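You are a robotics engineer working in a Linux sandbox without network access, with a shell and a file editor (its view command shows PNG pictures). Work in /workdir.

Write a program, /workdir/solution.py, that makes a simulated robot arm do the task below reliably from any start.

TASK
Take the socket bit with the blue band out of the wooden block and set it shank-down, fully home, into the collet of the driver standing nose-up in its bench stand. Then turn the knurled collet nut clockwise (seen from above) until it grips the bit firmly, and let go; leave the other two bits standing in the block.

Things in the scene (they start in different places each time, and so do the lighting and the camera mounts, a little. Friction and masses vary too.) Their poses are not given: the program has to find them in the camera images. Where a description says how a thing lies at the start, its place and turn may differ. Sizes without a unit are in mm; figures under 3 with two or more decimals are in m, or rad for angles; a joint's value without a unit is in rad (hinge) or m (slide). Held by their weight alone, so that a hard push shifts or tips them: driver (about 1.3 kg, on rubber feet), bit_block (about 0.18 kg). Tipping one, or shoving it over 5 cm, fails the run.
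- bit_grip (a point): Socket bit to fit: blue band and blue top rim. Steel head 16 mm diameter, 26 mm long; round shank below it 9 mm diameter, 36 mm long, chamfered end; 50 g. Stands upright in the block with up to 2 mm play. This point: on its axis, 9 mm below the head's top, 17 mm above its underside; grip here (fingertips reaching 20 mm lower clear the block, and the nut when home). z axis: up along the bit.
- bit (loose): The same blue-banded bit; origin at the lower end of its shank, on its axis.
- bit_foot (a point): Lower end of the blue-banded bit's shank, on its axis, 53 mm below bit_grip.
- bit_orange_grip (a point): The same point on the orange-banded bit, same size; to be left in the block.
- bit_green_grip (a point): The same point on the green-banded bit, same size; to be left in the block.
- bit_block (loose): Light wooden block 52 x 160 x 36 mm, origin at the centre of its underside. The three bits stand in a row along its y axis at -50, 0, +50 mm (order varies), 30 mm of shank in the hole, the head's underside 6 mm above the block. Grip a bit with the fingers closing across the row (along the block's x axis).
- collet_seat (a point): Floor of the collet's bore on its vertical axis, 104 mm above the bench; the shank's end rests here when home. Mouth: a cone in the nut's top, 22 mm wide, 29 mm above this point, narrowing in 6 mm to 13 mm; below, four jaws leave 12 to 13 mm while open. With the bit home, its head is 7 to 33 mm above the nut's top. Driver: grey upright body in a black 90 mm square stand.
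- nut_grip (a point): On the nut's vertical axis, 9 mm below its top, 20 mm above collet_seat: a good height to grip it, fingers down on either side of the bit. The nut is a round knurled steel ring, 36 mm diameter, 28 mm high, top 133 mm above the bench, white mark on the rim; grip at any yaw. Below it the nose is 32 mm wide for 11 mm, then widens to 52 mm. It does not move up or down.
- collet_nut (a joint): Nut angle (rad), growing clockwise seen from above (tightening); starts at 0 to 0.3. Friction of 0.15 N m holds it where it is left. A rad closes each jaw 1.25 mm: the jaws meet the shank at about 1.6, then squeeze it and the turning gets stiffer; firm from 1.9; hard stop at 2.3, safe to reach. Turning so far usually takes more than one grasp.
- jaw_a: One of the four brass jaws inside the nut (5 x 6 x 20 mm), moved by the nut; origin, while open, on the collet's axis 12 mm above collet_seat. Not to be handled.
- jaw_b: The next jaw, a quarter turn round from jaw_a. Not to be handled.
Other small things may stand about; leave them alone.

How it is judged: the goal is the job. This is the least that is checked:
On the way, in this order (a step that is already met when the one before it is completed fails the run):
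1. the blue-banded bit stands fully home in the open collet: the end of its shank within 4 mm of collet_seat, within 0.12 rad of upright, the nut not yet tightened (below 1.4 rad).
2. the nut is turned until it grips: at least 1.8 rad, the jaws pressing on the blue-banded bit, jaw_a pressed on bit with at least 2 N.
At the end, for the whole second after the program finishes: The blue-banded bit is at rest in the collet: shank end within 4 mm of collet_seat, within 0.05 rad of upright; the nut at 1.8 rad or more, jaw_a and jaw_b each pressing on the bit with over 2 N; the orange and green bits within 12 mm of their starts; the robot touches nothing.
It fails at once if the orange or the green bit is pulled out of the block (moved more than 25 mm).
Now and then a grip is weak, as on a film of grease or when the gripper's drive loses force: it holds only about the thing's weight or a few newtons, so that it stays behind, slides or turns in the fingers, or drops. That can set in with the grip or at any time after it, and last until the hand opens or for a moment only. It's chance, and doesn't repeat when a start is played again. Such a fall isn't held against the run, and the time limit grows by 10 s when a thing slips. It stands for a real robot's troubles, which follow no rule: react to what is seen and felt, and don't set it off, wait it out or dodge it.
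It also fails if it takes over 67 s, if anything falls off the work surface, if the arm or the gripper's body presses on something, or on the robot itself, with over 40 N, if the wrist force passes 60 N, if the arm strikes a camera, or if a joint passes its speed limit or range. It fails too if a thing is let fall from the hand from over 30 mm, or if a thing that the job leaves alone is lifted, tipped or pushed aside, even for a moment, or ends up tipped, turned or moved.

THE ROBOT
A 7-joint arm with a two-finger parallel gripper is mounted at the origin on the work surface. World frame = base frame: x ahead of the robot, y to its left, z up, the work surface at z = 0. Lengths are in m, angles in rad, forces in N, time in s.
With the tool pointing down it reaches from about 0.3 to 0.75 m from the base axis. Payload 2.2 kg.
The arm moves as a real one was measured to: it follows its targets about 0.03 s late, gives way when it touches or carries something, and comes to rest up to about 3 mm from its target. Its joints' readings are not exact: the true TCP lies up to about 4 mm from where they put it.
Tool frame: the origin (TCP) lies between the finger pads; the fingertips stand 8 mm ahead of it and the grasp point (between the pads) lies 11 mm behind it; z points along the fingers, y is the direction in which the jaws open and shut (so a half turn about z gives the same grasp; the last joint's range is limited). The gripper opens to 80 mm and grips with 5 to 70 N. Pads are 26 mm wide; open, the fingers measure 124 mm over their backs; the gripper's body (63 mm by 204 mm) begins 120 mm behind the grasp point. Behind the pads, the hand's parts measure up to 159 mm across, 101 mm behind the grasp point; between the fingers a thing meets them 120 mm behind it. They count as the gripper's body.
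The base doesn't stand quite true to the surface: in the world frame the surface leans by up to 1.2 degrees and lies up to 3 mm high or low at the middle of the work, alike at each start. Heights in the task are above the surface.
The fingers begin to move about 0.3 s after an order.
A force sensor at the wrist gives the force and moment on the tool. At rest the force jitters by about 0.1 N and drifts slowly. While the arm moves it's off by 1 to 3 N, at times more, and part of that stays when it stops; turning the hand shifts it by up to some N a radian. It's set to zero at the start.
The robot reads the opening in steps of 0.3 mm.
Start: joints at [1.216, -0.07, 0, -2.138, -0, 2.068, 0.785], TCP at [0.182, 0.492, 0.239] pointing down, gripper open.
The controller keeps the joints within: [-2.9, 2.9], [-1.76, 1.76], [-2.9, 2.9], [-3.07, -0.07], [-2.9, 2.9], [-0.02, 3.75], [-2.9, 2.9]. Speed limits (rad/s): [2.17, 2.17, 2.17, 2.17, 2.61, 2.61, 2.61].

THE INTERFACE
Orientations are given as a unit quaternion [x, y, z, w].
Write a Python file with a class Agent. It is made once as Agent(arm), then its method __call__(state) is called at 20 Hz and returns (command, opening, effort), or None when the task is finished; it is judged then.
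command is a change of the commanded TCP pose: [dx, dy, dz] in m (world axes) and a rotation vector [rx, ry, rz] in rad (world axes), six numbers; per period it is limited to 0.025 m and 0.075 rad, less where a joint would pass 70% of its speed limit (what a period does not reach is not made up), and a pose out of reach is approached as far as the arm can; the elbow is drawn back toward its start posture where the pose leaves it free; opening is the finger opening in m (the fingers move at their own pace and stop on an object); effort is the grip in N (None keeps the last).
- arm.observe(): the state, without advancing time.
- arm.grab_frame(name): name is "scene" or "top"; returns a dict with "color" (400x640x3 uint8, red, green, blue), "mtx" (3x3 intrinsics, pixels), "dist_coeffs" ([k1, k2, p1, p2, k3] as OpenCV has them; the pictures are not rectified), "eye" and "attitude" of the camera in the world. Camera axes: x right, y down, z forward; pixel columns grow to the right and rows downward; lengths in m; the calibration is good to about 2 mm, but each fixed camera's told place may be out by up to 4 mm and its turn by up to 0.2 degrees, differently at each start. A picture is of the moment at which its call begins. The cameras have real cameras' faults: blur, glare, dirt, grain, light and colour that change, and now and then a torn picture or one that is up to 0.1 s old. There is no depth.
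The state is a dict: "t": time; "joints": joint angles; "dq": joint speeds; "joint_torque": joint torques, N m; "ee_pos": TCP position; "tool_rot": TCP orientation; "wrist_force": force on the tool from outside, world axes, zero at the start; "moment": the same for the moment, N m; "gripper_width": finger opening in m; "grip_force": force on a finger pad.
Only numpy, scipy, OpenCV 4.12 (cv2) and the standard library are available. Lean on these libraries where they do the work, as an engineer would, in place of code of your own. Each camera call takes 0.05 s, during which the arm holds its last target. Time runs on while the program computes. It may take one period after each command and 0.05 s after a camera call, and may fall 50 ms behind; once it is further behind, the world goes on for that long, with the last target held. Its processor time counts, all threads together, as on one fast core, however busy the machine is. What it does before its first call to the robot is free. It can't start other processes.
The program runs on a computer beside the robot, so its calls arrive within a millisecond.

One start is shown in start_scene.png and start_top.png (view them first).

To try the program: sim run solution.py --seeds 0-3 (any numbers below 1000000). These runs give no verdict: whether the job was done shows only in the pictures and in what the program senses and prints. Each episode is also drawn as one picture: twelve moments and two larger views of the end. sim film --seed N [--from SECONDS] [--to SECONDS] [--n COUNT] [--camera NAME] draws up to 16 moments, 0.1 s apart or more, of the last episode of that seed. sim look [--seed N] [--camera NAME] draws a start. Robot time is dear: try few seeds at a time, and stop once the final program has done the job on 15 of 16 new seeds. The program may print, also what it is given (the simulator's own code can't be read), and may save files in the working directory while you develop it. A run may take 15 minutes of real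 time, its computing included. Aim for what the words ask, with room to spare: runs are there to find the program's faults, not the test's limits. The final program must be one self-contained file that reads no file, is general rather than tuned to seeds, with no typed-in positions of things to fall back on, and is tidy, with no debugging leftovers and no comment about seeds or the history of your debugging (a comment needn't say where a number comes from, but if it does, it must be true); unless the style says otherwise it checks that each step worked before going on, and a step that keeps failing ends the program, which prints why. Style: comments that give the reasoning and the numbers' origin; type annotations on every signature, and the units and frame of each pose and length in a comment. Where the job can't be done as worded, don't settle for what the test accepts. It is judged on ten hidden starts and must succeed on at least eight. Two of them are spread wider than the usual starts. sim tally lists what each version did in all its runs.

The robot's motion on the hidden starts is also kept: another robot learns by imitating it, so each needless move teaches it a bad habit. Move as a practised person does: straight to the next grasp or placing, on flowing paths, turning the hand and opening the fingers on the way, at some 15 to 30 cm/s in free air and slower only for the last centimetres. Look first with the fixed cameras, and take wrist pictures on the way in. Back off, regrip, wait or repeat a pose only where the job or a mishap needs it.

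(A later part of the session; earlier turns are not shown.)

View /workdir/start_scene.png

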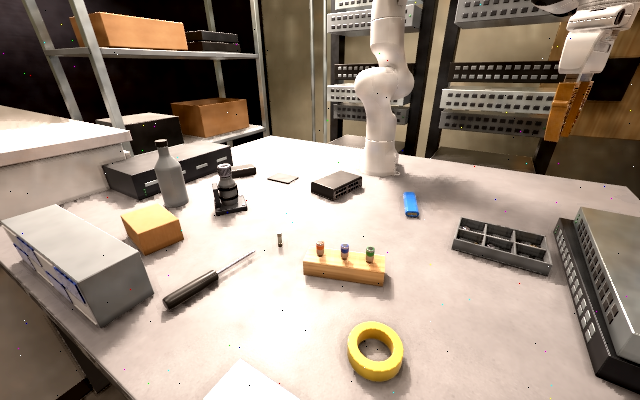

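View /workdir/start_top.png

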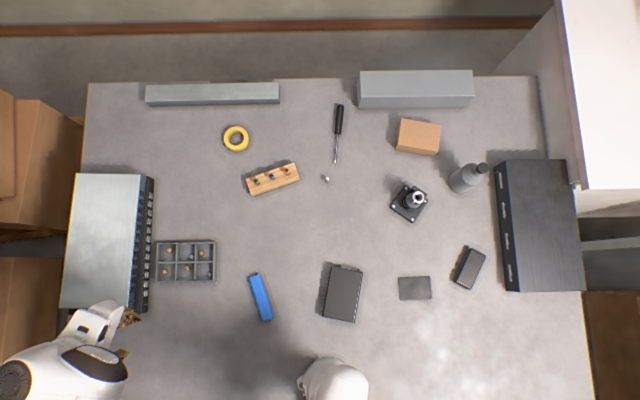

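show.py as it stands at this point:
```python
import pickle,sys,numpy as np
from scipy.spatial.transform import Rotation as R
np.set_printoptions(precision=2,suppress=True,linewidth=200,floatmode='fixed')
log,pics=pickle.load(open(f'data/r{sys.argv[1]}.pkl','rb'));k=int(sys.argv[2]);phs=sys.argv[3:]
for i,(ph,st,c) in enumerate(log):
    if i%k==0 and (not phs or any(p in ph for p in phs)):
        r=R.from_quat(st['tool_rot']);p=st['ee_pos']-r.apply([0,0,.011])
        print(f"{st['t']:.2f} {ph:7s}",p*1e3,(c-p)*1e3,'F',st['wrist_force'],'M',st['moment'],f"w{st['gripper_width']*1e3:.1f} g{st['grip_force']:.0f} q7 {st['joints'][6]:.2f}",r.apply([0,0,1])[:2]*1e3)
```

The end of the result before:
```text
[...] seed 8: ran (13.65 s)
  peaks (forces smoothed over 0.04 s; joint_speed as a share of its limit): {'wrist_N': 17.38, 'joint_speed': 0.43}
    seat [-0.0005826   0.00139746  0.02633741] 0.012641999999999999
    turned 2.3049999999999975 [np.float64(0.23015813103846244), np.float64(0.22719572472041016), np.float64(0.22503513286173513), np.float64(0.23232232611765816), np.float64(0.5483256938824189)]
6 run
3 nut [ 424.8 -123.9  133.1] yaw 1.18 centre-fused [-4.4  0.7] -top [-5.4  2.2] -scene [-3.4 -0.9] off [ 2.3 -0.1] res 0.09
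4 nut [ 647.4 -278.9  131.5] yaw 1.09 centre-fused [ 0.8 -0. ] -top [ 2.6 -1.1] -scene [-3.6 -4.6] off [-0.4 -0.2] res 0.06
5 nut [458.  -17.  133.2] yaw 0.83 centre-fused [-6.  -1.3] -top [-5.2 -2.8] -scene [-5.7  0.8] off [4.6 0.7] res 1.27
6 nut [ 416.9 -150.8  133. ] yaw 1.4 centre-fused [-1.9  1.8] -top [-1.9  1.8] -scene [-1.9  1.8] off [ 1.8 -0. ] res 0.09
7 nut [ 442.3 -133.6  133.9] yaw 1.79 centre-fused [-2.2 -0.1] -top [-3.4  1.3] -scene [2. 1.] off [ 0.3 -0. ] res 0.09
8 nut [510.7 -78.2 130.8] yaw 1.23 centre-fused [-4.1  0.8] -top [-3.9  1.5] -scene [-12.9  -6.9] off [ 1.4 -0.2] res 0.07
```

```bash
cd /workdir; python3 show.py 5 1 insert tighten | cut -c1-170; python3 show.py 6 2 insert tighten| cut -c1-170; tail -20 run.log
```

```text
4.85 insert  [457.86 -16.16 201.37] [ 0.18 -0.96  0.08] F [ 1.10  0.56 -0.31] M [ 0.10 -0.09  0.00] w12.6 g40 q7 -0.06 [-0.75 -2.26]
4.90 insert  [457.83 -16.51 201.38] [ 0.24 -0.81 -1.68] F [ 1.13  0.48 -0.25] M [ 0.08 -0.08  0.00] w12.6 g40 q7 -0.06 [-0.43 -1.80]
4.95 insert  [457.56 -17.12 200.64] [ 0.55 -0.31 -2.70] F [0.78 0.26 0.06] M [ 0.03 -0.04 -0.02] w12.6 g40 q7 -0.06 [-0.57 -1.27]
5.00 insert  [457.28 -17.60 198.94] [ 0.94  0.21 -2.74] F [ 0.51 -0.02 -0.19] M [-0.00 -0.02 -0.01] w12.6 g40 q7 -0.06 [-0.89 -1.00]
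5.05 insert  [457.23 -17.69 196.59] [ 1.16  0.45 -2.14] F [ 0.71  0.37 -0.57] M [ 0.01 -0.02 -0.02] w12.6 g40 q7 -0.07 [-1.15 -1.11]
5.10 insert  [457.43 -17.39 194.11] [ 0.95  0.15 -1.41] F [ 1.19  0.83 -0.68] M [ 0.03 -0.04 -0.00] w12.6 g40 q7 -0.07 [-1.27 -1.46]
5.15 insert  [457.72 -16.97 191.90] [ 0.67 -0.27 -0.95] F [ 1.59  0.59 -0.38] M [ 0.07 -0.06 -0.01] w12.6 g40 q7 -0.07 [-1.33 -1.82]
5.20 insert  [457.91 -16.70 190.08] [ 0.47 -0.53 -0.88] F [ 1.21  0.31 -0.47] M [ 0.08 -0.05  0.00] w12.6 g40 q7 -0.07 [-1.35 -2.00]
5.25 insert  [457.97 -16.71 188.57] [ 0.42 -0.52 -1.12] F [ 1.13  0.33 -0.19] M [ 0.07 -0.06 -0.00] w12.6 g40 q7 -0.07 [-1.27 -1.94]
5.30 insert  [457.89 -16.90 187.16] [ 0.49 -0.33 -1.45] F [ 1.42 -0.13 -0.80] M [ 0.06 -0.05 -0.02] w12.6 g40 q7 -0.07 [-1.15 -1.75]
5.35 insert  [457.76 -17.12 185.66] [ 0.62 -0.12 -1.70] F [ 1.25  0.26 -0.63] M [ 0.03 -0.07 -0.00] w12.6 g40 q7 -0.07 [-1.07 -1.56]
5.40 insert  [457.66 -17.22 183.99] [ 0.73 -0.01 -1.77] F [ 1.21  0.06 -0.79] M [ 0.02 -0.07  0.00] w12.6 g40 q7 -0.08 [-1.06 -1.48]
5.45 insert  [457.61 -17.19 182.16] [ 0.77 -0.05 -1.69] F [ 1.14  0.00 -1.11] M [ 0.03 -0.07 -0.01] w12.6 g40 q7 -0.08 [-1.11 -1.51]
5.50 insert  [457.64 -17.08 180.26] [ 0.75 -0.16 -1.54] F [ 1.12 -0.04 -0.63] M [ 0.02 -0.06  0.00] w12.6 g40 q7 -0.08 [-1.18 -1.61]
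5.55 insert  [457.70 -16.97 178.39] [ 0.69 -0.26 -1.43] F [ 1.53 -0.10 -0.94] M [ 0.04 -0.07  0.01] w12.6 g40 q7 -0.08 [-1.23 -1.71]
5.60 insert  [457.76 -16.93 176.60] [ 0.63 -0.30 -1.38] F [ 1.63 -0.08 -0.86] M [ 0.03 -0.08  0.00] w12.6 g40 q7 -0.08 [-1.24 -1.75]
5.65 insert  [457.78 -16.96 174.88] [ 0.61 -0.27 -1.41] F [ 0.80 -0.11 -0.87] M [ 0.03 -0.06  0.01] w12.6 g40 q7 -0.08 [-1.23 -1.74]
5.70 insert  [457.77 -17.02 173.19] [ 0.62 -0.21 -1.48] F [ 1.40 -0.25 -0.58] M [ 0.03 -0.07 -0.00] w12.6 g40 q7 -0.08 [-1.21 -1.71]
5.75 insert  [457.74 -17.07 171.51] [ 0.64 -0.17 -1.54] F [ 1.34  0.29 -0.35] M [ 0.03 -0.06 -0.00] w12.6 g40 q7 -0.08 [-1.20 -1.67]
5.80 insert  [457.72 -17.08 169.80] [ 0.67 -0.15 -1.58] F [ 0.96 -0.30 -0.12] M [ 0.04 -0.05  0.00] w12.6 g40 q7 -0.09 [-1.18 -1.65]
5.85 insert  [457.71 -17.06 168.05] [ 0.68 -0.18 -1.54] F [ 1.32 -0.35  0.20] M [ 0.02 -0.05  0.01] w12.6 g40 q7 -0.09 [-1.19 -1.66]
5.90 insert  [457.71 -17.03 166.33] [ 0.67 -0.21 -1.37] F [ 0.95 -0.02 -0.25] M [ 0.06 -0.04 -0.01] w12.6 g40 q7 -0.09 [-1.20 -1.69]
5.95 insert  [457.73 -17.01 164.67] [ 0.65 -0.23 -1.46] F [ 0.82  0.09 -0.32] M [ 0.06 -0.05 -0.01] w12.6 g40 q7 -0.09 [-1.20 -1.72]
6.00 insert  [457.76 -17.00 163.02] [ 0.63 -0.24 -1.56] F [ 1.21 -0.05 -0.36] M [ 0.05 -0.06 -0.02] w12.6 g40 q7 -0.09 [-1.18 -1.70]
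6.05 insert  [457.75 -17.01 161.32] [ 0.64 -0.22 -1.62] F [ 1.51 -0.04 -0.50] M [ 0.05 -0.08 -0.01] w12.6 g40 q7 -0.09 [-1.20 -1.68]
6.10 insert  [457.73 -17.03 159.57] [ 0.66 -0.21 -1.62] F [ 0.96  0.15 -0.46] M [ 0.03 -0.05 -0.00] w12.6 g40 q7 -0.09 [-1.23 -1.68]
6.15 insert  [458.47 -16.93 159.02] [-0.09 -0.30 -2.82] F [ 0.73 -0.08  5.38] M [-0.08  0.17 -0.02] w12.6 g40 q7 -0.09 [ 1.06 -1.53]
6.20 insert  [458.74 -16.93 159.13] [-0.51 -0.38 -2.22] F [-0.52  0.01  4.51] M [ 0.03  0.42 -0.01] w12.6 g40 q7 -0.09 [ 2.02 -1.50]
6.25 insert  [458.70 -17.00 159.14] [-0.84 -0.30 -1.90] F [-0.27  0.20  4.46] M [ 0.11  0.39 -0.01] w12.6 g40 q7 -0.09 [ 1.98 -1.48]
6.30 insert  [458.68 -17.00 159.15] [-1.17 -0.22 -1.61] F [-0.13  0.07  4.18] M [ 0.08  0.33 -0.00] w12.6 g40 q7 -0.09 [ 1.98 -1.49]
6.35 tighten [458.65 -17.00 159.26] [-1.14 -0.21 -0.11] F [ 0.43 -0.02  1.91] M [ 0.08  0.22 -0.00] w12.6 g40 q7 -0.09 [ 2.00 -1.73]
6.40 tighten/release [458.44 -17.00 159.34] [-0.93 -0.22 -0.19] F [0.79 0.20 0.40] M [ 0.08  0.03 -0.01] w12.6 g40 q7 -0.09 [ 1.44 -1.93]
6.45 tighten/release [458.41 -16.99 159.35] [-0.90 -0.23 -0.20] F [1.05 0.10 0.38] M [ 0.09 -0.05 -0.00] w12.6 g40 q7 -0.09 [ 1.42 -1.97]
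6.50 tighten/release [458.39 -17.00 159.36] [-0.88 -0.22 -0.20] F [1.21 0.22 0.33] M [ 0.07 -0.07 -0.02] w12.6 g40 q7 -0.09 [ 1.42 -1.93]
6.55 tighten/release [458.37 -17.01 159.36] [-0.86 -0.20 -0.21] F [1.08 0.15 0.30] M [ 0.08 -0.08 -0.00] w12.6 g40 q7 -0.10 [ 1.41 -1.87]
6.60 tighten/release [458.34 -17.02 159.37] [-0.83 -0.20 -0.22] F [1.16 0.18 0.15] M [ 0.08 -0.08 -0.01] w12.6 g40 q7 -0.10 [ 1.41 -1.84]
6.65 tighten/release [458.31 -17.01 159.36] [-0.80 -0.21 -0.21] F [1.27 0.09 0.25] M [ 0.04 -0.07 -0.01] w15.0 g2 q7 -0.10 [ 1.39 -1.84]
6.70 tighten/release [458.25 -17.06 159.33] [-0.74 -0.16 -0.18] F [1.12 0.15 0.15] M [ 0.03 -0.05 -0.00] w18.8 g0 q7 -0.10 [ 1.30 -1.94]
6.75 tighten/release [458.15 -17.10 159.27] [-0.64 -0.12 -0.12] F [ 1.16 -0.23 -0.01] M [ 0.03 -0.06 -0.00] w23.5 g0 q7 -0.10 [ 1.12 -1.97]
6.80 tighten/release [458.08 -17.11 159.23] [-0.57 -0.11 -0.08] F [ 1.01 -0.03 -0.07] M [ 0.05 -0.05 -0.00] w28.4 g0 q7 -0.10 [ 1.02 -1.96]
6.85 tighten/release [458.07 -17.10 159.24] [-0.56 -0.12 -0.09] F [ 1.32  0.06 -0.08] M [ 0.04 -0.05 -0.01] w33.3 g0 q7 -0.10 [ 1.04 -1.93]
6.90 tighten/release [458.08 -17.08 159.27] [-0.57 -0.13 -0.12] F [ 1.09  0.07 -0.08] M [ 0.03 -0.02 -0.00] w38.4 g0 q7 -0.10 [ 1.08 -1.92]
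6.95 tighten/release [458.09 -17.07 159.30] [-0.58 -0.15 -0.14] F [ 1.26  0.12 -0.07] M [ 0.05 -0.05  0.01] w43.3 g0 q7 -0.10 [ 1.13 -1.91]
7.00 tighten/release [458.10 -17.06 159.32] [-0.59 -0.16 -0.17] F [ 1.19  0.07 -0.04] M [ 0.05 -0.06 -0.02] w48.2 g0 q7 -0.10 [ 1.18 -1.91]
7.05 tighten/glide [457.90 -17.04 159.17] [-0.39 -0.18 -1.77] F [ 1.46 -0.06  0.36] M [ 0.05 -0.10 -0.01] w52.9 g0 q7 -0.10 [ 0.81 -1.81]
7.10 tighten/glide [457.20 -16.98 158.14] [ 0.31 -0.24 -4.24] F [ 0.94 -0.13  1.11] M [ 0.02 -0.06 -0.01] w55.0 g0 q7 -0.10 [-0.58 -1.48]
7.15 tighten/glide [456.56 -16.90 155.28] [ 0.95 -0.31 -6.63] F [0.31 0.04 1.72] M [ 0.04 -0.04 -0.01] w55.7 g0 q7 -0.10 [-1.55 -1.10]
7.20 tighten/glide [456.19 -16.88 149.93] [ 1.32 -0.34 -7.64] F [0.20 0.54 1.77] M [ 0.04 -0.03 -0.01] w56.0 g0 q7 -0.10 [-2.03 -0.96]
7.25 tighten/glide [456.03 -16.93 142.66] [ 1.48 -0.28 -5.14] F [ 0.99 -0.60  0.86] M [ 0.03 -0.02  0.00] w56.0 g0 q7 -0.10 [-2.60 -1.26]
7.30 tighten/glide [456.14 -17.04 135.40] [ 1.37 -0.18 -1.47] F [ 0.64 -0.12 -1.05] M [ 0.04 -0.01 -0.01] w56.0 g0 q7 -0.11 [-3.13 -1.93]
7.35 tighten/glide [456.61 -17.10 130.12] [ 0.90 -0.12  1.13] F [ 1.05  0.11 -1.55] M [ 0.03 -0.05 -0.02] w56.0 g0 q7 -0.11 [-2.86 -2.52]
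7.40 tighten/glide [457.26 -17.09 127.55] [ 0.24 -0.13  1.69] F [ 1.42 -0.60 -1.24] M [ 0.03 -0.08  0.00] w56.0 g0 q7 -0.11 [-1.81 -2.66]
7.45 tighten/glide [457.69 -17.03 127.09] [-0.18 -0.19  0.63] F [ 1.08 -0.11 -0.56] M [ 0.05 -0.07 -0.01] w56.0 g0 q7 -0.11 [-0.71 -2.35]
7.50 tighten/glide [457.78 -17.01 127.21] [-0.27 -0.21 -0.61] F [1.28 0.06 0.22] M [ 0.05 -0.07 -0.03] w56.0 g0 q7 -0.11 [-0.36 -1.93]
7.55 tighten/glide [457.65 -17.04 127.12] [-0.14 -0.18 -0.92] F [ 0.98  0.09 -0.03] M [ 0.05 -0.08 -0.01] w56.0 g0 q7 -0.11 [-0.55 -1.71]
7.60 tighten [457.44 -17.07 126.92] [ 0.07 -0.15 -0.73] F [ 1.08 -0.01 -0.34] M [ 0.02 -0.06 -0.01] w56.0 g0 q7 -0.11 [-0.82 -1.67]
7.65 tighten [457.33 -17.08 126.79] [ 0.16 -0.15 -0.59] F [ 1.02  0.07 -0.18] M [ 0.03 -0.06  0.00] w53.9 g0 q7 -0.11 [-0.81 -1.73]
7.70 tighten [457.35 -17.05 126.76] [ 0.14 -0.18 -0.56] F [ 1.02 -0.04 -0.20] M [ 0.04 -0.05 -0.01] w49.8 g0 q7 -0.11 [-0.62 -1.78]
7.75 tighten [457.39 -17.02 126.78] [ 0.11 -0.20 -0.58] F [ 1.12  0.12 -0.15] M [ 0.02 -0.07 -0.01] w45.1 g0 q7 -0.11 [-0.50 -1.78]
7.80 tighten [457.39 -17.00 126.78] [ 0.11 -0.23 -0.59] F [ 0.91  0.13 -0.02] M [ 0.03 -0.05 -0.02] w40.2 g0 q7 -0.11 [-0.49 -1.75]
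7.85 tighten [457.11 -16.72 126.64] [ 0.38 -0.50 -0.44] F [-2.27  1.72  2.31] M [ 0.77  0.95 -0.02] w35.3 g4 q7 -0.11 [-1.22 -1.19]
7.90 tighten [456.72 -16.22 126.65] [-0.07 -0.39 -0.46] F [ 0.14 -1.77 -0.99] M [-0.63  0.35  0.02] w33.3 g60 q7 -0.11 [-2.03 -0.53]
7.95 tighten [456.66 -16.46 126.52] [-0.37 -0.76 -1.82] F [-0.63  1.30  4.46] M [0.44 0.53 0.16] w33.3 g60 q7 -0.11 [-1.67  0.02]
8.00 tighten [456.61 -16.45 126.43] [-0.89 -0.44 -3.23] F [-0.33  0.98  7.13] M [0.31 0.54 0.17] w33.3 g60 q7 -0.10 [-1.27  1.05]
8.05 tighten [456.59 -16.46 126.34] [-1.50 -0.19 -4.64] F [-0.24  0.52 10.53] M [0.12 0.65 0.17] w33.3 g60 q7 -0.07 [-0.27  1.78]
8.10 tighten [456.54 -16.50 126.27] [-2.22 -0.06 -5.62] F [-0.38  0.36 12.28] M [0.08 0.55 0.15] w33.3 g60 q7 -0.04 [1.20 1.89]
8.15 tighten [456.49 -16.56 126.22] [-2.92  0.07 -6.27] F [ 0.51 -0.35 13.39] M [0.06 0.37 0.17] w33.3 g60 q7 0.01 [3.17 1.96]
8.20 tighten [456.45 -16.63 126.19] [-3.51  0.21 -6.71] F [ 0.99 -0.02 13.57] M [-0.01  0.14  0.17] w33.3 g60 q7 0.06 [5.19 2.02]
8.25 tighten [456.44 -16.71 126.16] [-3.95  0.32 -7.11] F [ 2.11  0.49 14.60] M [-0.04  0.01  0.15] w33.3 g60 q7 0.12 [6.92 1.80]
8.30 tighten [456.45 -16.79 126.14] [-4.30  0.41 -7.33] F [ 2.54 -0.09 15.19] M [-0.09 -0.09  0.15] w33.3 g60 q7 0.17 [8.10 1.48]
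8.35 tighten [456.46 -16.88 126.13] [-4.57  0.47 -7.43] F [ 3.11 -0.35 15.05] M [-0.13 -0.19  0.16] w33.3 g60 q7 0.23 [8.80 1.19]
8.40 tighten [456.49 -16.98 126.12] [-4.75  0.51 -7.57] F [ 3.22 -0.50 14.47] M [-0.16 -0.28  0.14] w33.3 g60 q7 0.28 [9.21 0.91]
8.45 tighten [456.53 -17.08 126.11] [-4.84  0.53 -7.81] F [ 3.41 -0.33 15.51] M [-0.20 -0.23  0.13] w33.3 g60 q7 0.34 [9.50 0.70]
8.50 tighten [456.55 -17.19 126.10] [-4.94  0.52 -7.85] F [ 3.22 -0.51 15.90] M [-0.20 -0.28  0.14] w33.3 g60 q7 0.39 [9.68 0.54]
8.55 tighten [456.58 -17.30 126.10] [-4.98  0.50 -7.83] F [ 4.02  0.02 15.61] M [-0.22 -0.31  0.13] w33.3 g60 q7 0.45 [9.85 0.43]
8.60 tighten [456.60 -17.42 126.11] [-4.96  0.45 -7.86] F [ 3.86  0.08 16.08] M [-0.22 -0.32  0.14] w33.3 g60 q7 0.50 [9.97 0.29]
8.65 tighten [456.61 -17.54 126.12] [-4.91  0.40 -7.81] F [ 4.59 -0.44 15.22] M [-0.23 -0.40  0.12] w33.3 g60 q7 0.56 [10.07  0.16]
8.70 tighten [456.62 -17.66 126.12] [-4.75  0.33 -7.92] F [ 5.15 -1.31 14.92] M [-0.24 -0.38  0.12] w33.3 g60 q7 0.61 [10.13  0.04]
8.75 tighten [456.63 -17.78 126.12] [-4.58  0.24 -8.09] F [ 5.02 -0.90 15.21] M [-0.24 -0.38  0.12] w33.3 g60 q7 0.67 [10.21 -0.05]
8.80 tighten [456.64 -17.91 126.12] [-4.37  0.14 -8.20] F [ 4.76 -0.16 15.18] M [-0.22 -0.36  0.10] w33.3 g60 q7 0.72 [10.26 -0.11]
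8.85 tighten [456.64 -18.03 126.14] [-4.16  0.03 -8.33] F [ 4.53 -0.85 15.15] M [-0.22 -0.35  0.11] w33.3 g60 q7 0.77 [10.28 -0.16]
8.90 tighten [456.63 -18.16 126.14] [-3.93 -0.10 -8.45] F [ 4.75 -0.63 15.04] M [-0.21 -0.32  0.10] w33.3 g60 q7 0.83 [10.28 -0.20]
8.95 tighten [456.62 -18.29 126.12] [-3.69 -0.23 -8.58] F [ 4.26 -0.11 15.86] M [-0.17 -0.20  0.08] w33.0 g60 q7 0.88 [10.24 -0.25]
9.00 tighten [456.61 -18.40 126.11] [-3.55 -0.36 -8.55] F [ 3.78 -0.79 15.79] M [-0.13 -0.15  0.09] w33.0 g60 q7 0.94 [10.22 -0.26]
9.05 tighten [456.60 -18.53 126.10] [-3.44 -0.46 -8.53] F [ 3.69 -0.46 16.52] M [-0.09 -0.02  0.08] w33.0 g60 q7 0.99 [10.20 -0.28]
9.10 tighten [456.60 -18.64 126.10] [-3.45 -0.56 -8.38] F [ 2.69 -0.67 16.51] M [-0.12  0.09  0.05] w33.0 g60 q7 1.05 [10.19 -0.28]
9.15 tighten [456.58 -18.76 126.10] [-3.57 -0.68 -8.23] F [ 3.24 -0.46 17.12] M [-0.04  0.25  0.06] w33.0 g60 q7 1.10 [10.17 -0.32]
9.20 tighten [456.52 -18.86 126.08] [-3.81 -0.76 -7.94] F [ 3.43 -0.85 16.36] M [-0.07  0.20  0.05] w33.0 g60 q7 1.16 [ 9.97 -0.31]
9.25 tighten [456.45 -18.97 126.06] [-4.02 -0.86 -7.80] F [ 3.39 -0.58 17.22] M [-0.01  0.24  0.04] w33.0 g60 q7 1.21 [ 9.74 -0.33]
9.30 tighten [456.38 -19.06 126.05] [-4.30 -0.94 -7.50] F [ 3.60 -0.76 16.92] M [-0.01  0.23  0.05] w33.0 g60 q7 1.26 [ 9.54 -0.30]
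9.35 tighten [456.31 -19.17 126.08] [-4.59 -1.00 -7.29] F [ 4.78 -0.10 16.22] M [-0.00  0.13  0.02] w33.0 g60 q7 1.32 [ 9.31 -0.29]
9.40 tighten [456.20 -19.26 126.07] [-4.80 -1.05 -7.20] F [ 4.81 -0.29 14.68] M [0.05 0.02 0.02] w33.0 g60 q7 1.37 [ 9.12 -0.29]
9.45 tighten [456.07 -19.34 126.05] [-4.90 -1.06 -7.39] F [ 4.60 -0.59 15.41] M [ 0.03 -0.03  0.03] w33.0 g60 q7 1.43 [ 9.04 -0.27]
9.50 tighten [455.93 -19.43 126.05] [-4.95 -1.08 -7.46] F [ 5.19 -1.44 15.06] M [ 0.05 -0.14  0.03] w33.0 g60 q7 1.48 [ 8.98 -0.28]
9.55 tighten [455.83 -19.49 126.04] [-4.96 -1.08 -7.59] F [ 5.26 -1.19 15.58] M [ 0.02 -0.05  0.02] w33.0 g60 q7 1.54 [ 8.92 -0.30]
9.60 tighten [455.72 -19.56 126.00] [-5.03 -1.11 -7.59] F [ 5.25 -1.88 17.08] M [ 0.02 -0.08  0.02] w33.0 g60 q7 1.59 [ 8.82 -0.28]
9.65 tighten [455.62 -19.63 126.02] [-5.09 -1.12 -7.34] F [ 5.71 -1.63 16.31] M [ 0.07 -0.02  0.03] w33.0 g60 q7 1.65 [ 8.83 -0.29]
9.70 tighten [455.46 -19.69 126.04] [-5.14 -1.10 -7.25] F [ 6.09 -1.42 15.18] M [ 0.06 -0.16  0.03] w33.0 g60 q7 1.70 [ 8.82 -0.27]
9.75 tighten [455.33 -19.64 126.02] [-5.11 -1.17 -7.35] F [ 6.25 -3.18 14.89] M [-0.28 -0.25 -0.03] w33.0 g60 q7 1.74 [ 8.73 -0.48]
9.80 tighten [455.31 -19.75 126.02] [-5.09 -1.40 -7.52] F [ 5.79 -2.10 15.50] M [ 0.13 -0.13  0.04] w33.0 g60 q7 1.77 [ 8.70 -0.63]
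9.85 tighten [455.27 -19.76 125.99] [-5.15 -1.36 -7.55] F [ 5.40 -1.93 16.15] M [ 0.14 -0.05  0.04] w33.3 g60 q7 1.80 [ 8.64 -0.68]
9.90 tighten [455.22 -19.75 125.99] [-5.26 -1.32 -7.47] F [ 5.28 -1.80 15.88] M [ 0.04 -0.05  0.03] w33.3 g60 q7 1.83 [ 8.62 -0.78]
9.95 tighten [455.11 -19.80 126.00] [-5.32 -1.32 -7.45] F [ 5.60 -2.05 15.14] M [ 0.11 -0.19  0.02] w33.3 g60 q7 1.86 [ 8.60 -0.88]
10.00 tighten [455.01 -19.80 125.99] [-5.27 -1.27 -7.57] F [ 5.81 -2.35 15.51] M [ 0.04 -0.23  0.02] w33.3 g60 q7 1.89 [ 8.54 -0.99]
10.05 tighten [454.99 -19.83 125.99] [-5.24 -1.27 -7.61] F [ 5.56 -2.29 15.83] M [ 0.12 -0.12  0.02] w33.3 g60 q7 1.92 [ 8.52 -1.08]
10.10 tighten [454.95 -19.82 125.97] [-5.29 -1.21 -7.58] F [ 5.37 -2.28 16.13] M [ 0.07 -0.04  0.03] w33.3 g60 q7 1.95 [ 8.48 -1.15]
10.15 tighten [454.88 -19.83 125.98] [-5.36 -1.17 -7.51] F [ 5.69 -2.57 15.84] M [ 0.08 -0.07  0.03] w33.3 g60 q7 1.98 [ 8.45 -1.21]
10.20 tighten [454.77 -19.84 125.99] [-5.38 -1.12 -7.51] F [ 5.97 -2.58 15.28] M [ 0.08 -0.20  0.05] w33.3 g60 q7 2.01 [ 8.44 -1.24]
10.25 tighten [454.69 -19.84 125.97] [-5.31 -1.06 -7.59] F [ 5.81 -3.37 14.94] M [ 0.05 -0.20  0.04] w33.3 g60 q7 2.04 [ 8.38 -1.24]
10.30 tighten [454.67 -19.84 125.95] [-5.28 -1.03 -7.73] F [ 5.52 -3.08 15.28] M [ 0.05 -0.12  0.03] w33.3 g60 q7 2.07 [ 8.34 -1.23]
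10.35 tighten [454.64 -19.83 125.94] [-5.30 -1.00 -7.81] F [ 5.06 -2.84 15.90] M [ 0.10 -0.05  0.14] w33.3 g60 q7 2.10 [ 8.30 -1.22]
10.40 tighten [454.56 -19.94 125.89] [-5.32 -0.80 -7.74] F [ 4.63 -4.19 16.53] M [-0.23  0.06  0.32] w33.3 g60 q7 2.13 [ 8.17 -1.30]
10.45 tighten [454.41 -20.31 125.90] [-5.38 -0.64 -7.60] F [ 4.42 -3.56 16.26] M [-0.14  0.09  0.28] w33.3 g60 q7 2.15 [ 8.15 -1.38]
< truncated lines 114-131 >
...[ 4.08 -5.55 15.54] M [-0.06  0.02  0.21] w33.3 g60 q7 2.68 [ 6.51 -1.04]
11.40 tighten [448.25 -25.88 125.93] [-5.33 -0.19 -7.70] F [ 3.55 -5.37 15.41] M [-0.05  0.01  0.23] w33.3 g60 q7 2.71 [ 6.40 -0.97]
11.45 tighten [447.83 -26.13 125.93] [-5.32 -0.17 -7.76] F [ 3.28 -5.52 16.06] M [-0.05 -0.02  0.22] w33.3 g60 q7 2.74 [ 6.26 -0.90]
11.50 tighten [447.44 -26.36 125.92] [-5.32 -0.16 -7.70] F [ 3.21 -5.44 15.50] M [-0.05  0.02  0.23] w33.3 g60 q7 2.77 [ 6.18 -0.85]
11.55 tighten [447.02 -26.58 125.93] [-5.35 -0.14 -7.75] F [ 3.49 -5.94 15.97] M [-0.05 -0.02  0.24] w33.3 g60 q7 2.80 [ 6.09 -0.81]
11.60 tighten [446.61 -26.80 125.94] [-5.35 -0.14 -7.72] F [ 3.27 -5.21 15.76] M [-0.05 -0.01  0.22] w33.3 g60 q7 2.83 [ 6.10 -0.78]
11.65 tighten [446.38 -26.76 125.96] [-5.12 -0.18 -7.75] F [ 4.08 -7.17 14.89] M [-0.45 -0.17 -0.22] w33.3 g60 q7 2.83 [ 6.47 -1.53]
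11.70 tighten [446.42 -26.87 126.19] [-5.06 -0.48 -4.19] F [ 4.04 -5.79  9.45] M [-0.02 -0.17 -0.24] w33.3 g60 q7 2.81 [ 7.20 -1.87]
11.75 tighten [445.91 -27.09 126.55] [-4.46 -0.30 -2.13] F [ 3.43 -6.56  5.20] M [-0.23 -0.24 -0.27] w33.3 g60 q7 2.81 [ 6.20 -1.77]
11.80 tighten [445.08 -27.31 127.00] [-3.48 -0.30 -1.22] F [ 3.35 -6.98  1.79] M [-0.38 -0.50 -0.25] w33.3 g60 q7 2.81 [ 4.38 -1.75]
11.85 tighten [444.64 -27.54 127.21] [-2.66 -0.41 -0.92] F [ 3.54 -6.69  0.40] M [-0.35 -0.62 -0.25] w33.3 g60 q7 2.81 [ 3.74 -1.77]
11.90 tighten [444.61 -27.68 127.20] [-2.16 -0.59 -0.76] F [ 3.69 -6.30  0.52] M [-0.20 -0.60 -0.25] w33.3 g60 q7 2.81 [ 3.73 -1.77]
11.95 tighten/release [444.87 -27.69 127.35] [-2.42 -0.57 -0.91] F [ 4.87 -5.83 -1.88] M [-0.24 -1.16 -0.21] w35.6 g3 q7 2.81 [ 4.39 -1.82]
12.00 tighten/release [444.87 -27.66 127.31] [-2.42 -0.61 -0.86] F [ 4.41 -4.79 -1.18] M [ 0.02 -1.10 -0.18] w39.5 g1 q7 2.81 [ 4.46 -1.84]
12.05 tighten/release [444.32 -27.59 127.04] [-1.87 -0.68 -0.59] F [ 1.61 -5.26  0.16] M [-0.17 -0.25 -0.24] w44.1 g0 q7 2.81 [ 2.94 -1.75]
12.10 tighten/release [443.50 -27.54 126.57] [-1.05 -0.73 -0.12] F [ 1.26 -5.18 -0.20] M [-0.20 -0.15 -0.22] w48.8 g0 q7 2.81 [ 0.89 -1.62]
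12.15 tighten/glide [443.38 -27.53 126.50] [-0.93 -0.74  1.69] F [ 1.58 -5.37 -0.26] M [-0.19 -0.24 -0.23] w53.1 g0 q7 2.81 [ 0.71 -1.61]
12.20 tighten/glide [443.70 -27.57 127.51] [-1.25 -0.70  4.18] F [ 1.69 -5.41 -0.98] M [-0.18 -0.21 -0.22] w55.0 g0 q7 2.81 [ 1.91 -1.78]
12.25 tighten/glide [444.06 -27.64 130.53] [-1.61 -0.63  6.42] F [ 1.80 -5.28 -1.56] M [-0.21 -0.21 -0.24] w55.7 g0 q7 2.81 [ 3.15 -2.13]
12.30 tighten/glide [444.41 -27.74 136.19] [-1.96 -0.53  7.75] F [ 0.86 -4.77 -1.67] M [-0.19 -0.21 -0.22] w56.0 g0 q7 2.81 [ 4.14 -2.69]
12.35 tighten/glide [444.72 -27.87 144.50] [-2.27 -0.40  8.19] F [ 1.73 -4.94 -1.05] M [-0.20 -0.22 -0.23] w56.0 g0 q7 2.81 [ 5.12 -3.47]
12.40 tighten/glide [444.91 -27.93 154.99] [-2.46 -0.33  8.21] F [ 1.99 -5.77 -0.18] M [-0.22 -0.24 -0.24] w56.0 g0 q7 2.81 [ 6.11 -4.10]
12.45 tighten/glide [444.88 -27.86 166.83] [-2.43 -0.41  6.79] F [ 1.48 -5.69 -0.62] M [-0.21 -0.24 -0.24] w56.0 g0 q7 2.81 [ 6.85 -4.25]
12.50 tighten/glide [444.58 -27.68 178.70] [-2.13 -0.59  4.14] F [ 1.48 -5.40  0.93] M [-0.22 -0.21 -0.23] w56.0 g0 q7 2.81 [ 7.13 -4.10]
12.55 tighten/glide [444.09 -27.48 189.09] [-1.64 -0.79  1.66] F [ 1.23 -5.66  0.74] M [-0.19 -0.19 -0.22] w56.0 g0 q7 2.81 [ 6.77 -3.89]
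12.60 tighten/glide [443.60 -27.31 196.94] [-1.14 -0.96 -0.27] F [ 1.22 -5.10  1.82] M [-0.20 -0.19 -0.23] w56.0 g0 q7 2.81 [ 5.77 -3.73]
12.65 tighten/glide [443.29 -27.22 201.96] [-0.84 -1.05 -0.85] F [ 1.32 -5.67  1.30] M [-0.19 -0.18 -0.24] w56.0 g0 q7 2.81 [ 4.45 -3.61]
12.70 tighten/glide [443.26 -27.24 204.69] [-0.81 -1.03 -0.24] F [ 1.31 -5.30  0.55] M [-0.22 -0.19 -0.24] w56.0 g0 q7 2.81 [ 3.17 -3.52]
12.75 tighten/glide [443.47 -27.31 206.12] [-1.02 -0.95  0.82] F [ 1.43 -5.25 -0.01] M [-0.21 -0.20 -0.22] w56.0 g0 q7 2.81 [ 2.30 -3.40]
12.80 tighten/glide [443.75 -27.41 207.21] [-1.30 -0.86  1.61] F [ 1.54 -5.42  0.05] M [-0.20 -0.22 -0.21] w56.0 g0 q7 2.81 [ 1.91 -3.30]
12.85 tighten/glide [443.96 -27.46 208.46] [-1.51 -0.81  1.77] F [ 1.48 -5.34 -0.07] M [-0.20 -0.23 -0.22] w56.0 g0 q7 2.81 [ 1.90 -3.28]
12.90 tighten/glide [443.99 -27.48 209.88] [-1.54 -0.79  1.40] F [ 1.27 -5.30 -0.29] M [-0.19 -0.22 -0.23] w56.0 g0 q7 2.81 [ 2.04 -3.35]
12.95 tighten/glide [443.85 -27.47 211.14] [-1.40 -0.80  0.31] F [ 1.42 -5.50  0.22] M [-0.21 -0.22 -0.23] w56.0 g0 q7 2.81 [ 2.09 -3.43]
5.78 insert  [ 417.00 -149.78  200.37] [ 0.15 -0.78 -0.87] F [-1.47  0.59 -0.20] M [ 0.07 -0.01 -0.02] w12.6 g40 q7 -0.94 [-1.40 -1.15]
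5.88 insert  [ 416.94 -149.80  198.17] [ 0.11 -1.33 -2.17] F [-0.88  0.69 -0.07] M [ 0.04 -0.00 -0.02] w12.6 g40 q7 -0.95 [-1.22 -0.96]
5.97 insert  [ 416.33 -151.32  194.39] [ 0.70 -0.06 -1.86] F [-1.34  0.40 -0.39] M [-0.02  0.03 -0.02] w12.6 g40 q7 -0.96 [-1.52 -0.66]
6.08 insert  [ 416.45 -151.33  190.43] [ 0.59 -0.04 -1.40] F [-1.46  0.37 -0.10] M [-0.01  0.02 -0.04] w12.6 g40 q7 -0.96 [-1.53 -0.78]
6.17 insert  [ 416.74 -150.65  187.06] [ 0.29 -0.72 -1.52] F [-1.05  0.47 -0.41] M [ 0.05  0.00 -0.02] w12.6 g40 q7 -0.96 [-1.57 -0.98]
6.28 insert  [ 416.65 -150.79  183.75] [ 0.38 -0.58 -1.66] F [-1.20  0.38  0.16] M [ 0.02 -0.00 -0.02] w12.6 g40 q7 -0.97 [-1.56 -0.92]
6.38 insert  [ 416.68 -150.56  180.59] [ 0.34 -0.67 -1.80] F [-1.52  1.61  1.00] M [ 0.46  0.07 -0.05] w12.6 g40 q7 -0.97 [-1.12  0.17]
6.47 insert  [ 417.06 -149.53  178.81] [-0.32 -1.12 -1.49] F [-1.04  1.33  0.28] M [ 0.40 -0.07 -0.03] w12.6 g40 q7 -0.97 [-0.40  0.17]
6.58 insert  [ 416.56 -148.76  176.79] [ 0.24 -1.33 -2.60] F [-1.39  1.41  0.59] M [ 0.43  0.03 -0.03] w12.6 g40 q7 -0.98 [-1.13  0.47]
6.67 insert  [ 416.15 -148.00  173.03] [ 0.60 -1.40 -2.05] F [-1.39  1.34 -0.26] M [ 0.36  0.06 -0.02] w12.6 g40 q7 -0.98 [-1.88  1.25]
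6.78 insert  [ 416.23 -147.77  168.96] [ 0.45 -1.13 -1.48] F [-0.99  1.22 -0.15] M [ 0.28  0.04 -0.03] w12.6 g40 q7 -0.98 [-1.97  0.09]
6.88 insert  [ 416.28 -147.64  165.52] [ 0.36 -0.89 -1.54] F [-1.03  0.68 -0.21] M [ 0.19  0.01 -0.01] w12.6 g40 q7 -0.98 [-1.76 -0.25]
6.97 insert  [ 416.21 -147.60  162.30] [ 0.44 -0.80 -1.72] F [-1.25  0.66  0.08] M [ 0.15  0.02 -0.00] w12.6 g40 q7 -0.98 [-1.63 -0.38]
7.08 insert  [ 416.17 -147.62  158.92] [ 0.48 -0.79 -1.77] F [-1.72  0.84 -0.13] M [ 0.16  0.03 -0.02] w12.6 g40 q7 -0.99 [-1.66 -0.42]
7.17 insert  [ 417.01 -147.74  157.92] [-1.10 -0.46 -1.64] F [-2.57  1.10  4.06] M [ 0.33  0.41 -0.03] w12.6 g40 q7 -0.99 [ 0.83 -0.98]
7.28 insert  [ 416.85 -147.64  157.92] [-1.48 -0.16 -1.57] F [-1.55  0.81  3.69] M [ 0.21  0.14 -0.02] w12.6 g40 q7 -0.99 [ 0.63 -1.31]
7.38 tighten [ 416.79 -147.54  158.07] [-1.53 -0.12 -0.15] F [-1.18  0.57  0.88] M [ 0.14 -0.03 -0.02] w12.6 g40 q7 -0.99 [ 0.79 -1.64]
7.47 tighten/release [ 416.56 -147.51  158.09] [-1.29 -0.15 -0.17] F [-1.03  0.51  0.45] M [ 0.13 -0.07 -0.02] w12.6 g40 q7 -0.99 [ 0.71 -1.74]
7.58 tighten/release [ 416.45 -147.52  158.11] [-1.19 -0.14 -0.18] F [-0.99  0.40  0.48] M [ 0.11 -0.08 -0.02] w12.6 g40 q7 -1.00 [ 0.71 -1.63]
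7.67 tighten/release [ 416.34 -147.53  158.11] [-1.08 -0.12 -0.19] F [-0.95  0.22  0.22] M [ 0.03 -0.03 -0.03] w15.0 g2 q7 -1.00 [ 0.62 -1.70]
7.78 tighten/release [ 416.09 -147.73  158.04] [-0.82  0.07 -0.12] F [-1.05  0.15  0.25] M [-0.00 -0.01 -0.03] w23.5 g0 q7 -1.00 [ 0.31 -1.93]
7.88 tighten/release [ 416.01 -147.73  158.06] [-0.75  0.07 -0.14] F [-1.20  0.31  0.27] M [ 0.00 -0.01 -0.01] w33.3 g0 q7 -1.00 [ 0.32 -1.83]
7.97 tighten/release [ 416.07 -147.63  158.15] [-0.80 -0.03 -0.23] F [-1.22  0.23  0.23] M [ 0.02  0.00 -0.01] w43.3 g0 q7 -1.00 [ 0.48 -1.86]
8.07 tighten/glide [ 415.85 -147.54  158.01] [-0.58 -0.12 -1.84] F [-0.89 -0.05  0.53] M [-0.00 -0.04 -0.04] w52.9 g0 q7 -1.00 [ 0.16 -1.63]
8.18 tighten/glide [ 414.56 -147.01  154.16] [ 0.71 -0.65 -6.73] F [-1.06  0.09  1.97] M [ 0.04  0.03 -0.01] w55.7 g0 q7 -1.00 [-1.77 -0.17]
8.28 tighten/glide [ 414.02 -146.89  141.77] [ 1.24 -0.76 -5.03] F [-1.17  0.59 -0.08] M [ 0.02  0.02 -0.01] w56.0 g0 q7 -1.01 [-2.78 -0.06]
8.38 tighten/glide [ 414.57 -147.20  129.78] [ 0.69 -0.46  0.94] F [-1.71  0.14 -1.52] M [ 0.01  0.03 -0.04] w56.0 g0 q7 -1.01 [-3.41 -1.31]
8.47 tighten/glide [ 415.62 -147.42  127.00] [-0.36 -0.24  0.35] F [-1.16  0.51 -0.23] M [ 0.01 -0.01 -0.02] w56.0 g0 q7 -1.01 [-1.37 -1.68]
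8.57 tighten/glide [ 415.54 -147.45  126.99] [-0.27 -0.21 -0.99] F [-1.13  0.41  0.09] M [ 0.00 -0.01 -0.01] w56.0 g0 q7 -1.01 [-1.08 -1.07]
8.68 tighten [ 415.26 -147.41  126.72] [-0.00 -0.25 -0.72] F [-1.24  0.43  0.06] M [ 0.01  0.03 -0.01] w53.9 g0 q7 -1.02 [-1.26 -1.05]
8.78 tighten [ 415.33 -147.33  126.73] [-0.10 -0.32 -0.73] F [-1.20  0.36  0.35] M [-0.00 -0.00 -0.03] w45.1 g0 q7 -1.02 [-1.01 -1.17]
8.88 tighten [ 415.45 -147.34  126.80] [-0.19 -0.31 -0.80] F [ 1.35  0.14 -0.79] M [-0.03 -0.72 -0.00] w35.3 g4 q7 -1.02 [-0.60 -1.23]
8.97 tighten [ 415.68 -147.35  126.71] [ 0.10 -0.41 -2.21] F [-1.21  0.50  3.42] M [-0.01  0.21  0.16] w33.3 g60 q7 -1.02 [ 0.27 -1.00]
9.07 tighten [ 415.72 -147.42  126.57] [-0.51 -0.19 -5.07] F [-2.07  1.12  9.28] M [0.28 0.65 0.15] w33.3 g60 q7 -0.98 [1.28 1.67]
9.18 tighten [ 415.76 -147.42  126.38] [-2.02  0.37 -6.98] F [-3.34  1.16 16.64] M [0.37 1.07 0.16] w33.3 g60 q7 -0.90 [2.42 2.09]
9.28 tighten [ 415.70 -147.40  126.36] [-3.83  1.04 -7.08] F [-0.08  0.19 15.13] M [0.14 0.34 0.18] w33.3 g60 q7 -0.79 [4.55 1.20]
9.38 tighten [ 415.64 -147.37  126.31] [-4.68  1.45 -7.57] F [ 2.88 -0.76 15.25] M [-0.03 -0.08  0.18] w33.3 g60 q7 -0.68 [ 8.47 -0.63]
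9.47 tighten [ 415.71 -147.41  126.29] [-5.05  1.74 -7.93] F [ 2.49 -0.66 15.51] M [-0.17 -0.20  0.19] w33.3 g60 q7 -0.57 [10.20 -1.27]
9.57 tighten [ 415.82 -147.48  126.28] [-5.08  1.89 -8.35] F [ 3.15 -1.43 15.55] M [-0.20 -0.33  0.21] w33.3 g60 q7 -0.46 [10.90 -1.59]
9.68 tighten [ 415.95 -147.58  126.30] [-4.85  1.95 -8.62] F [ 3.82 -2.04 15.09] M [-0.30 -0.40  0.21] w33.3 g60 q7 -0.36 [11.54 -1.99]
9.78 tighten [ 416.08 -147.70  126.27] [-4.37  1.84 -9.13] F [ 3.99 -2.46 16.62] M [-0.28 -0.30  0.23] w33.3 g60 q7 -0.25 [12.14 -2.32]
9.88 tighten [ 416.21 -147.85  126.27] [-3.92  1.70 -8.94] F [ 3.85 -2.01 16.13] M [-0.27 -0.28  0.25] w33.3 g60 q7 -0.14 [12.61 -2.59]
9.97 tighten [ 416.42 -148.05  126.28] [-3.54  1.54 -8.80] F [ 2.64 -2.43 16.63] M [-0.14  0.10  0.25] w33.3 g60 q7 -0.03 [12.69 -2.81]
10.07 tighten [ 416.47 -148.23  126.30] [-3.52  1.47 -8.57] F [ 3.38 -2.66 16.86] M [-0.20 -0.10  0.27] w33.3 g60 q7 0.08 [12.72 -2.97]
10.18 tighten [ 416.61 -148.45  126.31] [-3.32  1.25 -8.30] F [ 3.10 -3.27 16.89] M [-0.10  0.17  0.30] w33.3 g60 q7 0.19 [12.71 -3.15]
10.28 tighten [ 416.63 -148.65  126.33] [-3.31  1.08 -8.08] F [ 3.45 -3.57 15.86] M [-0.13 -0.02  0.34] w33.3 g60 q7 0.30 [12.67 -3.22]
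10.38 tighten [ 416.67 -148.87  126.32] [-3.24  0.92 -8.19] F [ 2.56 -3.50 16.04] M [-0.06  0.11  0.33] w33.3 g60 q7 0.40 [12.53 -3.35]
10.47 tighten [ 416.66 -149.08  126.31] [-3.27  0.77 -8.25] F [ 2.95 -3.08 16.70] M [-0.02  0.11  0.33] w33.0 g60 q7 0.51 [12.41 -3.51]
10.57 tighten [ 416.61 -149.29  126.31] [-3.31  0.61 -8.17] F [ 3.02 -4.58 16.64] M [-0.05  0.07  0.36] w33.0 g60 q7 0.62 [12.34 -3.71]
10.68 tighten [ 416.56 -149.49  126.31] [-3.36  0.44 -8.07] F [ 3.15 -4.78 15.59] M [-0.02  0.07  0.39] w33.0 g60 q7 0.73 [12.20 -3.83]
10.78 tighten [ 416.51 -149.61  126.28] [-3.42  0.24 -8.27] F [ 2.36 -5.71 16.11] M [-0.28  0.25  0.37] w33.0 g60 q7 0.83 [11.92 -4.20]
10.88 tighten [ 416.43 -149.76  126.27] [-3.68 -0.05 -8.20] F [ 2.86 -4.60 16.95] M [0.08 0.13 0.42] w33.0 g60 q7 0.88 [11.73 -4.48]
10.97 tighten [ 416.36 -149.86  126.28] [-3.91 -0.09 -7.83] F [ 2.70 -4.68 16.51] M [0.11 0.06 0.44] w33.0 g60 q7 0.94 [11.44 -4.67]
11.07 tighten [ 416.34 -149.83  126.28] [-4.01 -0.17 -7.75] F [ 2.55 -5.54 16.32] M [-0.18  0.07  0.04] w33.0 g60 q7 0.97 [11.01 -5.46]
11.18 tighten [ 416.19 -149.86  126.69] [-3.52 -0.42 -1.78] F [ 4.99 -6.26  4.86] M [-0.26 -0.59  0.14] w33.0 g60 q7 0.96 [ 9.22 -5.16]
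11.28 tighten [ 415.60 -149.92  127.09] [-1.91 -0.85 -0.51] F [ 4.43 -6.07  0.52] M [-0.14 -0.64  0.17] w33.0 g60 q7 0.96 [ 5.74 -3.81]
11.38 tighten/release [ 415.56 -149.93  127.20] [-1.32 -0.97 -0.52] F [ 5.28 -5.56 -1.38] M [ 0.08 -1.02  0.22] w35.6 g3 q7 0.96 [ 5.26 -3.59]
11.47 tighten/release [ 414.55 -149.87  126.91] [-0.30 -1.03 -0.22] F [ 1.55 -5.85  0.51] M [-0.03 -0.01  0.20] w44.1 g0 q7 0.96 [ 2.19 -2.27]
11.57 tighten/glide [ 414.16 -150.21  126.89] [ 0.09 -0.69  1.54] F [ 1.84 -6.20 -0.31] M [-0.03 -0.03  0.21] w53.1 g0 q7 0.96 [ 1.27 -1.78]
11.68 tighten/glide [ 415.01 -150.55  130.57] [-0.77 -0.35  6.62] F [ 2.32 -6.38 -1.51] M [-0.02 -0.08  0.22] w55.7 g0 q7 0.96 [ 2.68 -2.47]
11.78 tighten/glide [ 415.79 -150.97  144.34] [-1.55  0.07  8.59] F [ 2.45 -6.38 -0.78] M [-0.01 -0.07  0.22] w56.0 g0 q7 0.96 [ 4.30 -3.69]
11.88 tighten/glide [ 415.82 -151.14  166.85] [-1.58  0.24  7.00] F [ 2.25 -6.00  0.69] M [-0.04 -0.08  0.22] w56.0 g0 q7 0.96 [ 5.96 -5.24]
11.97 tighten/glide [ 414.98 -150.87  189.23] [-0.74 -0.03  1.75] F [ 1.36 -6.85  1.83] M [-0.03 -0.07  0.20] w56.0 g0 q7 0.96 [ 5.80 -5.88]
12.07 tighten/glide [ 414.28 -150.53  202.01] [-0.04 -0.37 -0.66] F [ 1.25 -6.21  1.68] M [-0.03 -0.04  0.21] w56.0 g0 q7 0.96 [ 3.61 -4.96]
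12.18 tighten/glide [ 414.46 -150.63  206.10] [-0.22 -0.27  1.08] F [ 1.85 -6.06  0.20] M [-0.04 -0.06  0.22] w56.0 g0 q7 0.96 [ 1.54 -3.91]
12.28 tighten/glide [ 414.90 -150.82  208.49] [-0.66 -0.08  1.98] F [ 1.96 -6.38 -0.06] M [-0.04 -0.07  0.21] w56.0 g0 q7 0.96 [ 1.22 -3.51]
12.38 tighten/glide [ 414.81 -150.71  211.20] [-0.57 -0.19  0.48] F [ 1.85 -6.07  0.75] M [-0.06 -0.07  0.24] w56.0 g0 q7 0.96 [ 1.53 -3.46]
    /workdir/data/c_1799218513.730087.pkl
seed 7: ran (14.2 s)
  peaks (forces smoothed over 0.04 s; joint_speed as a share of its limit): {'wrist_N': 17.04, 'joint_speed': 0.43}
  printed:
    seat [-3.03195455e-04  1.22756602e-05  2.67222615e-02] 0.012641999999999999
    turned 2.3049999999999975 [np.float64(0.20252950506551765), np.float64(0.21296749942540777), np.float64(0.22938906968739944), np.float64(0.2589590060937706), np.float64(0.6543018324756305)]
    /workdir/data/c_1799218549.316420.pkl
seed 8: ran (13.65 s)
  peaks (forces smoothed over 0.04 s; joint_speed as a share of its limit): {'wrist_N': 17.38, 'joint_speed': 0.43}
  printed:
    seat [-0.0005826   0.00139746  0.02633741] 0.012641999999999999
    turned 2.3049999999999975 [np.float64(0.23015813103846244), np.float64(0.22719572472041016), np.float64(0.22503513286173513), np.float64(0.23232232611765816), np.float64(0.5483256938824189)]
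    /workdir/data/c_1799218549.542064.pkl
seed 3 drawn, picture: /workdir/pics/film_34_3.png
seed 4 drawn, picture: /workdir/pics/film_34_4.png
seed 5 drawn, picture: /workdir/pics/film_34_5.png
seed 6 drawn, picture: /workdir/pics/film_34_6.png
seed 7 drawn, picture: /workdir/pics/film_34_7.png
seed 8 drawn, picture: /workdir/pics/film_34_8.png
6 run
```

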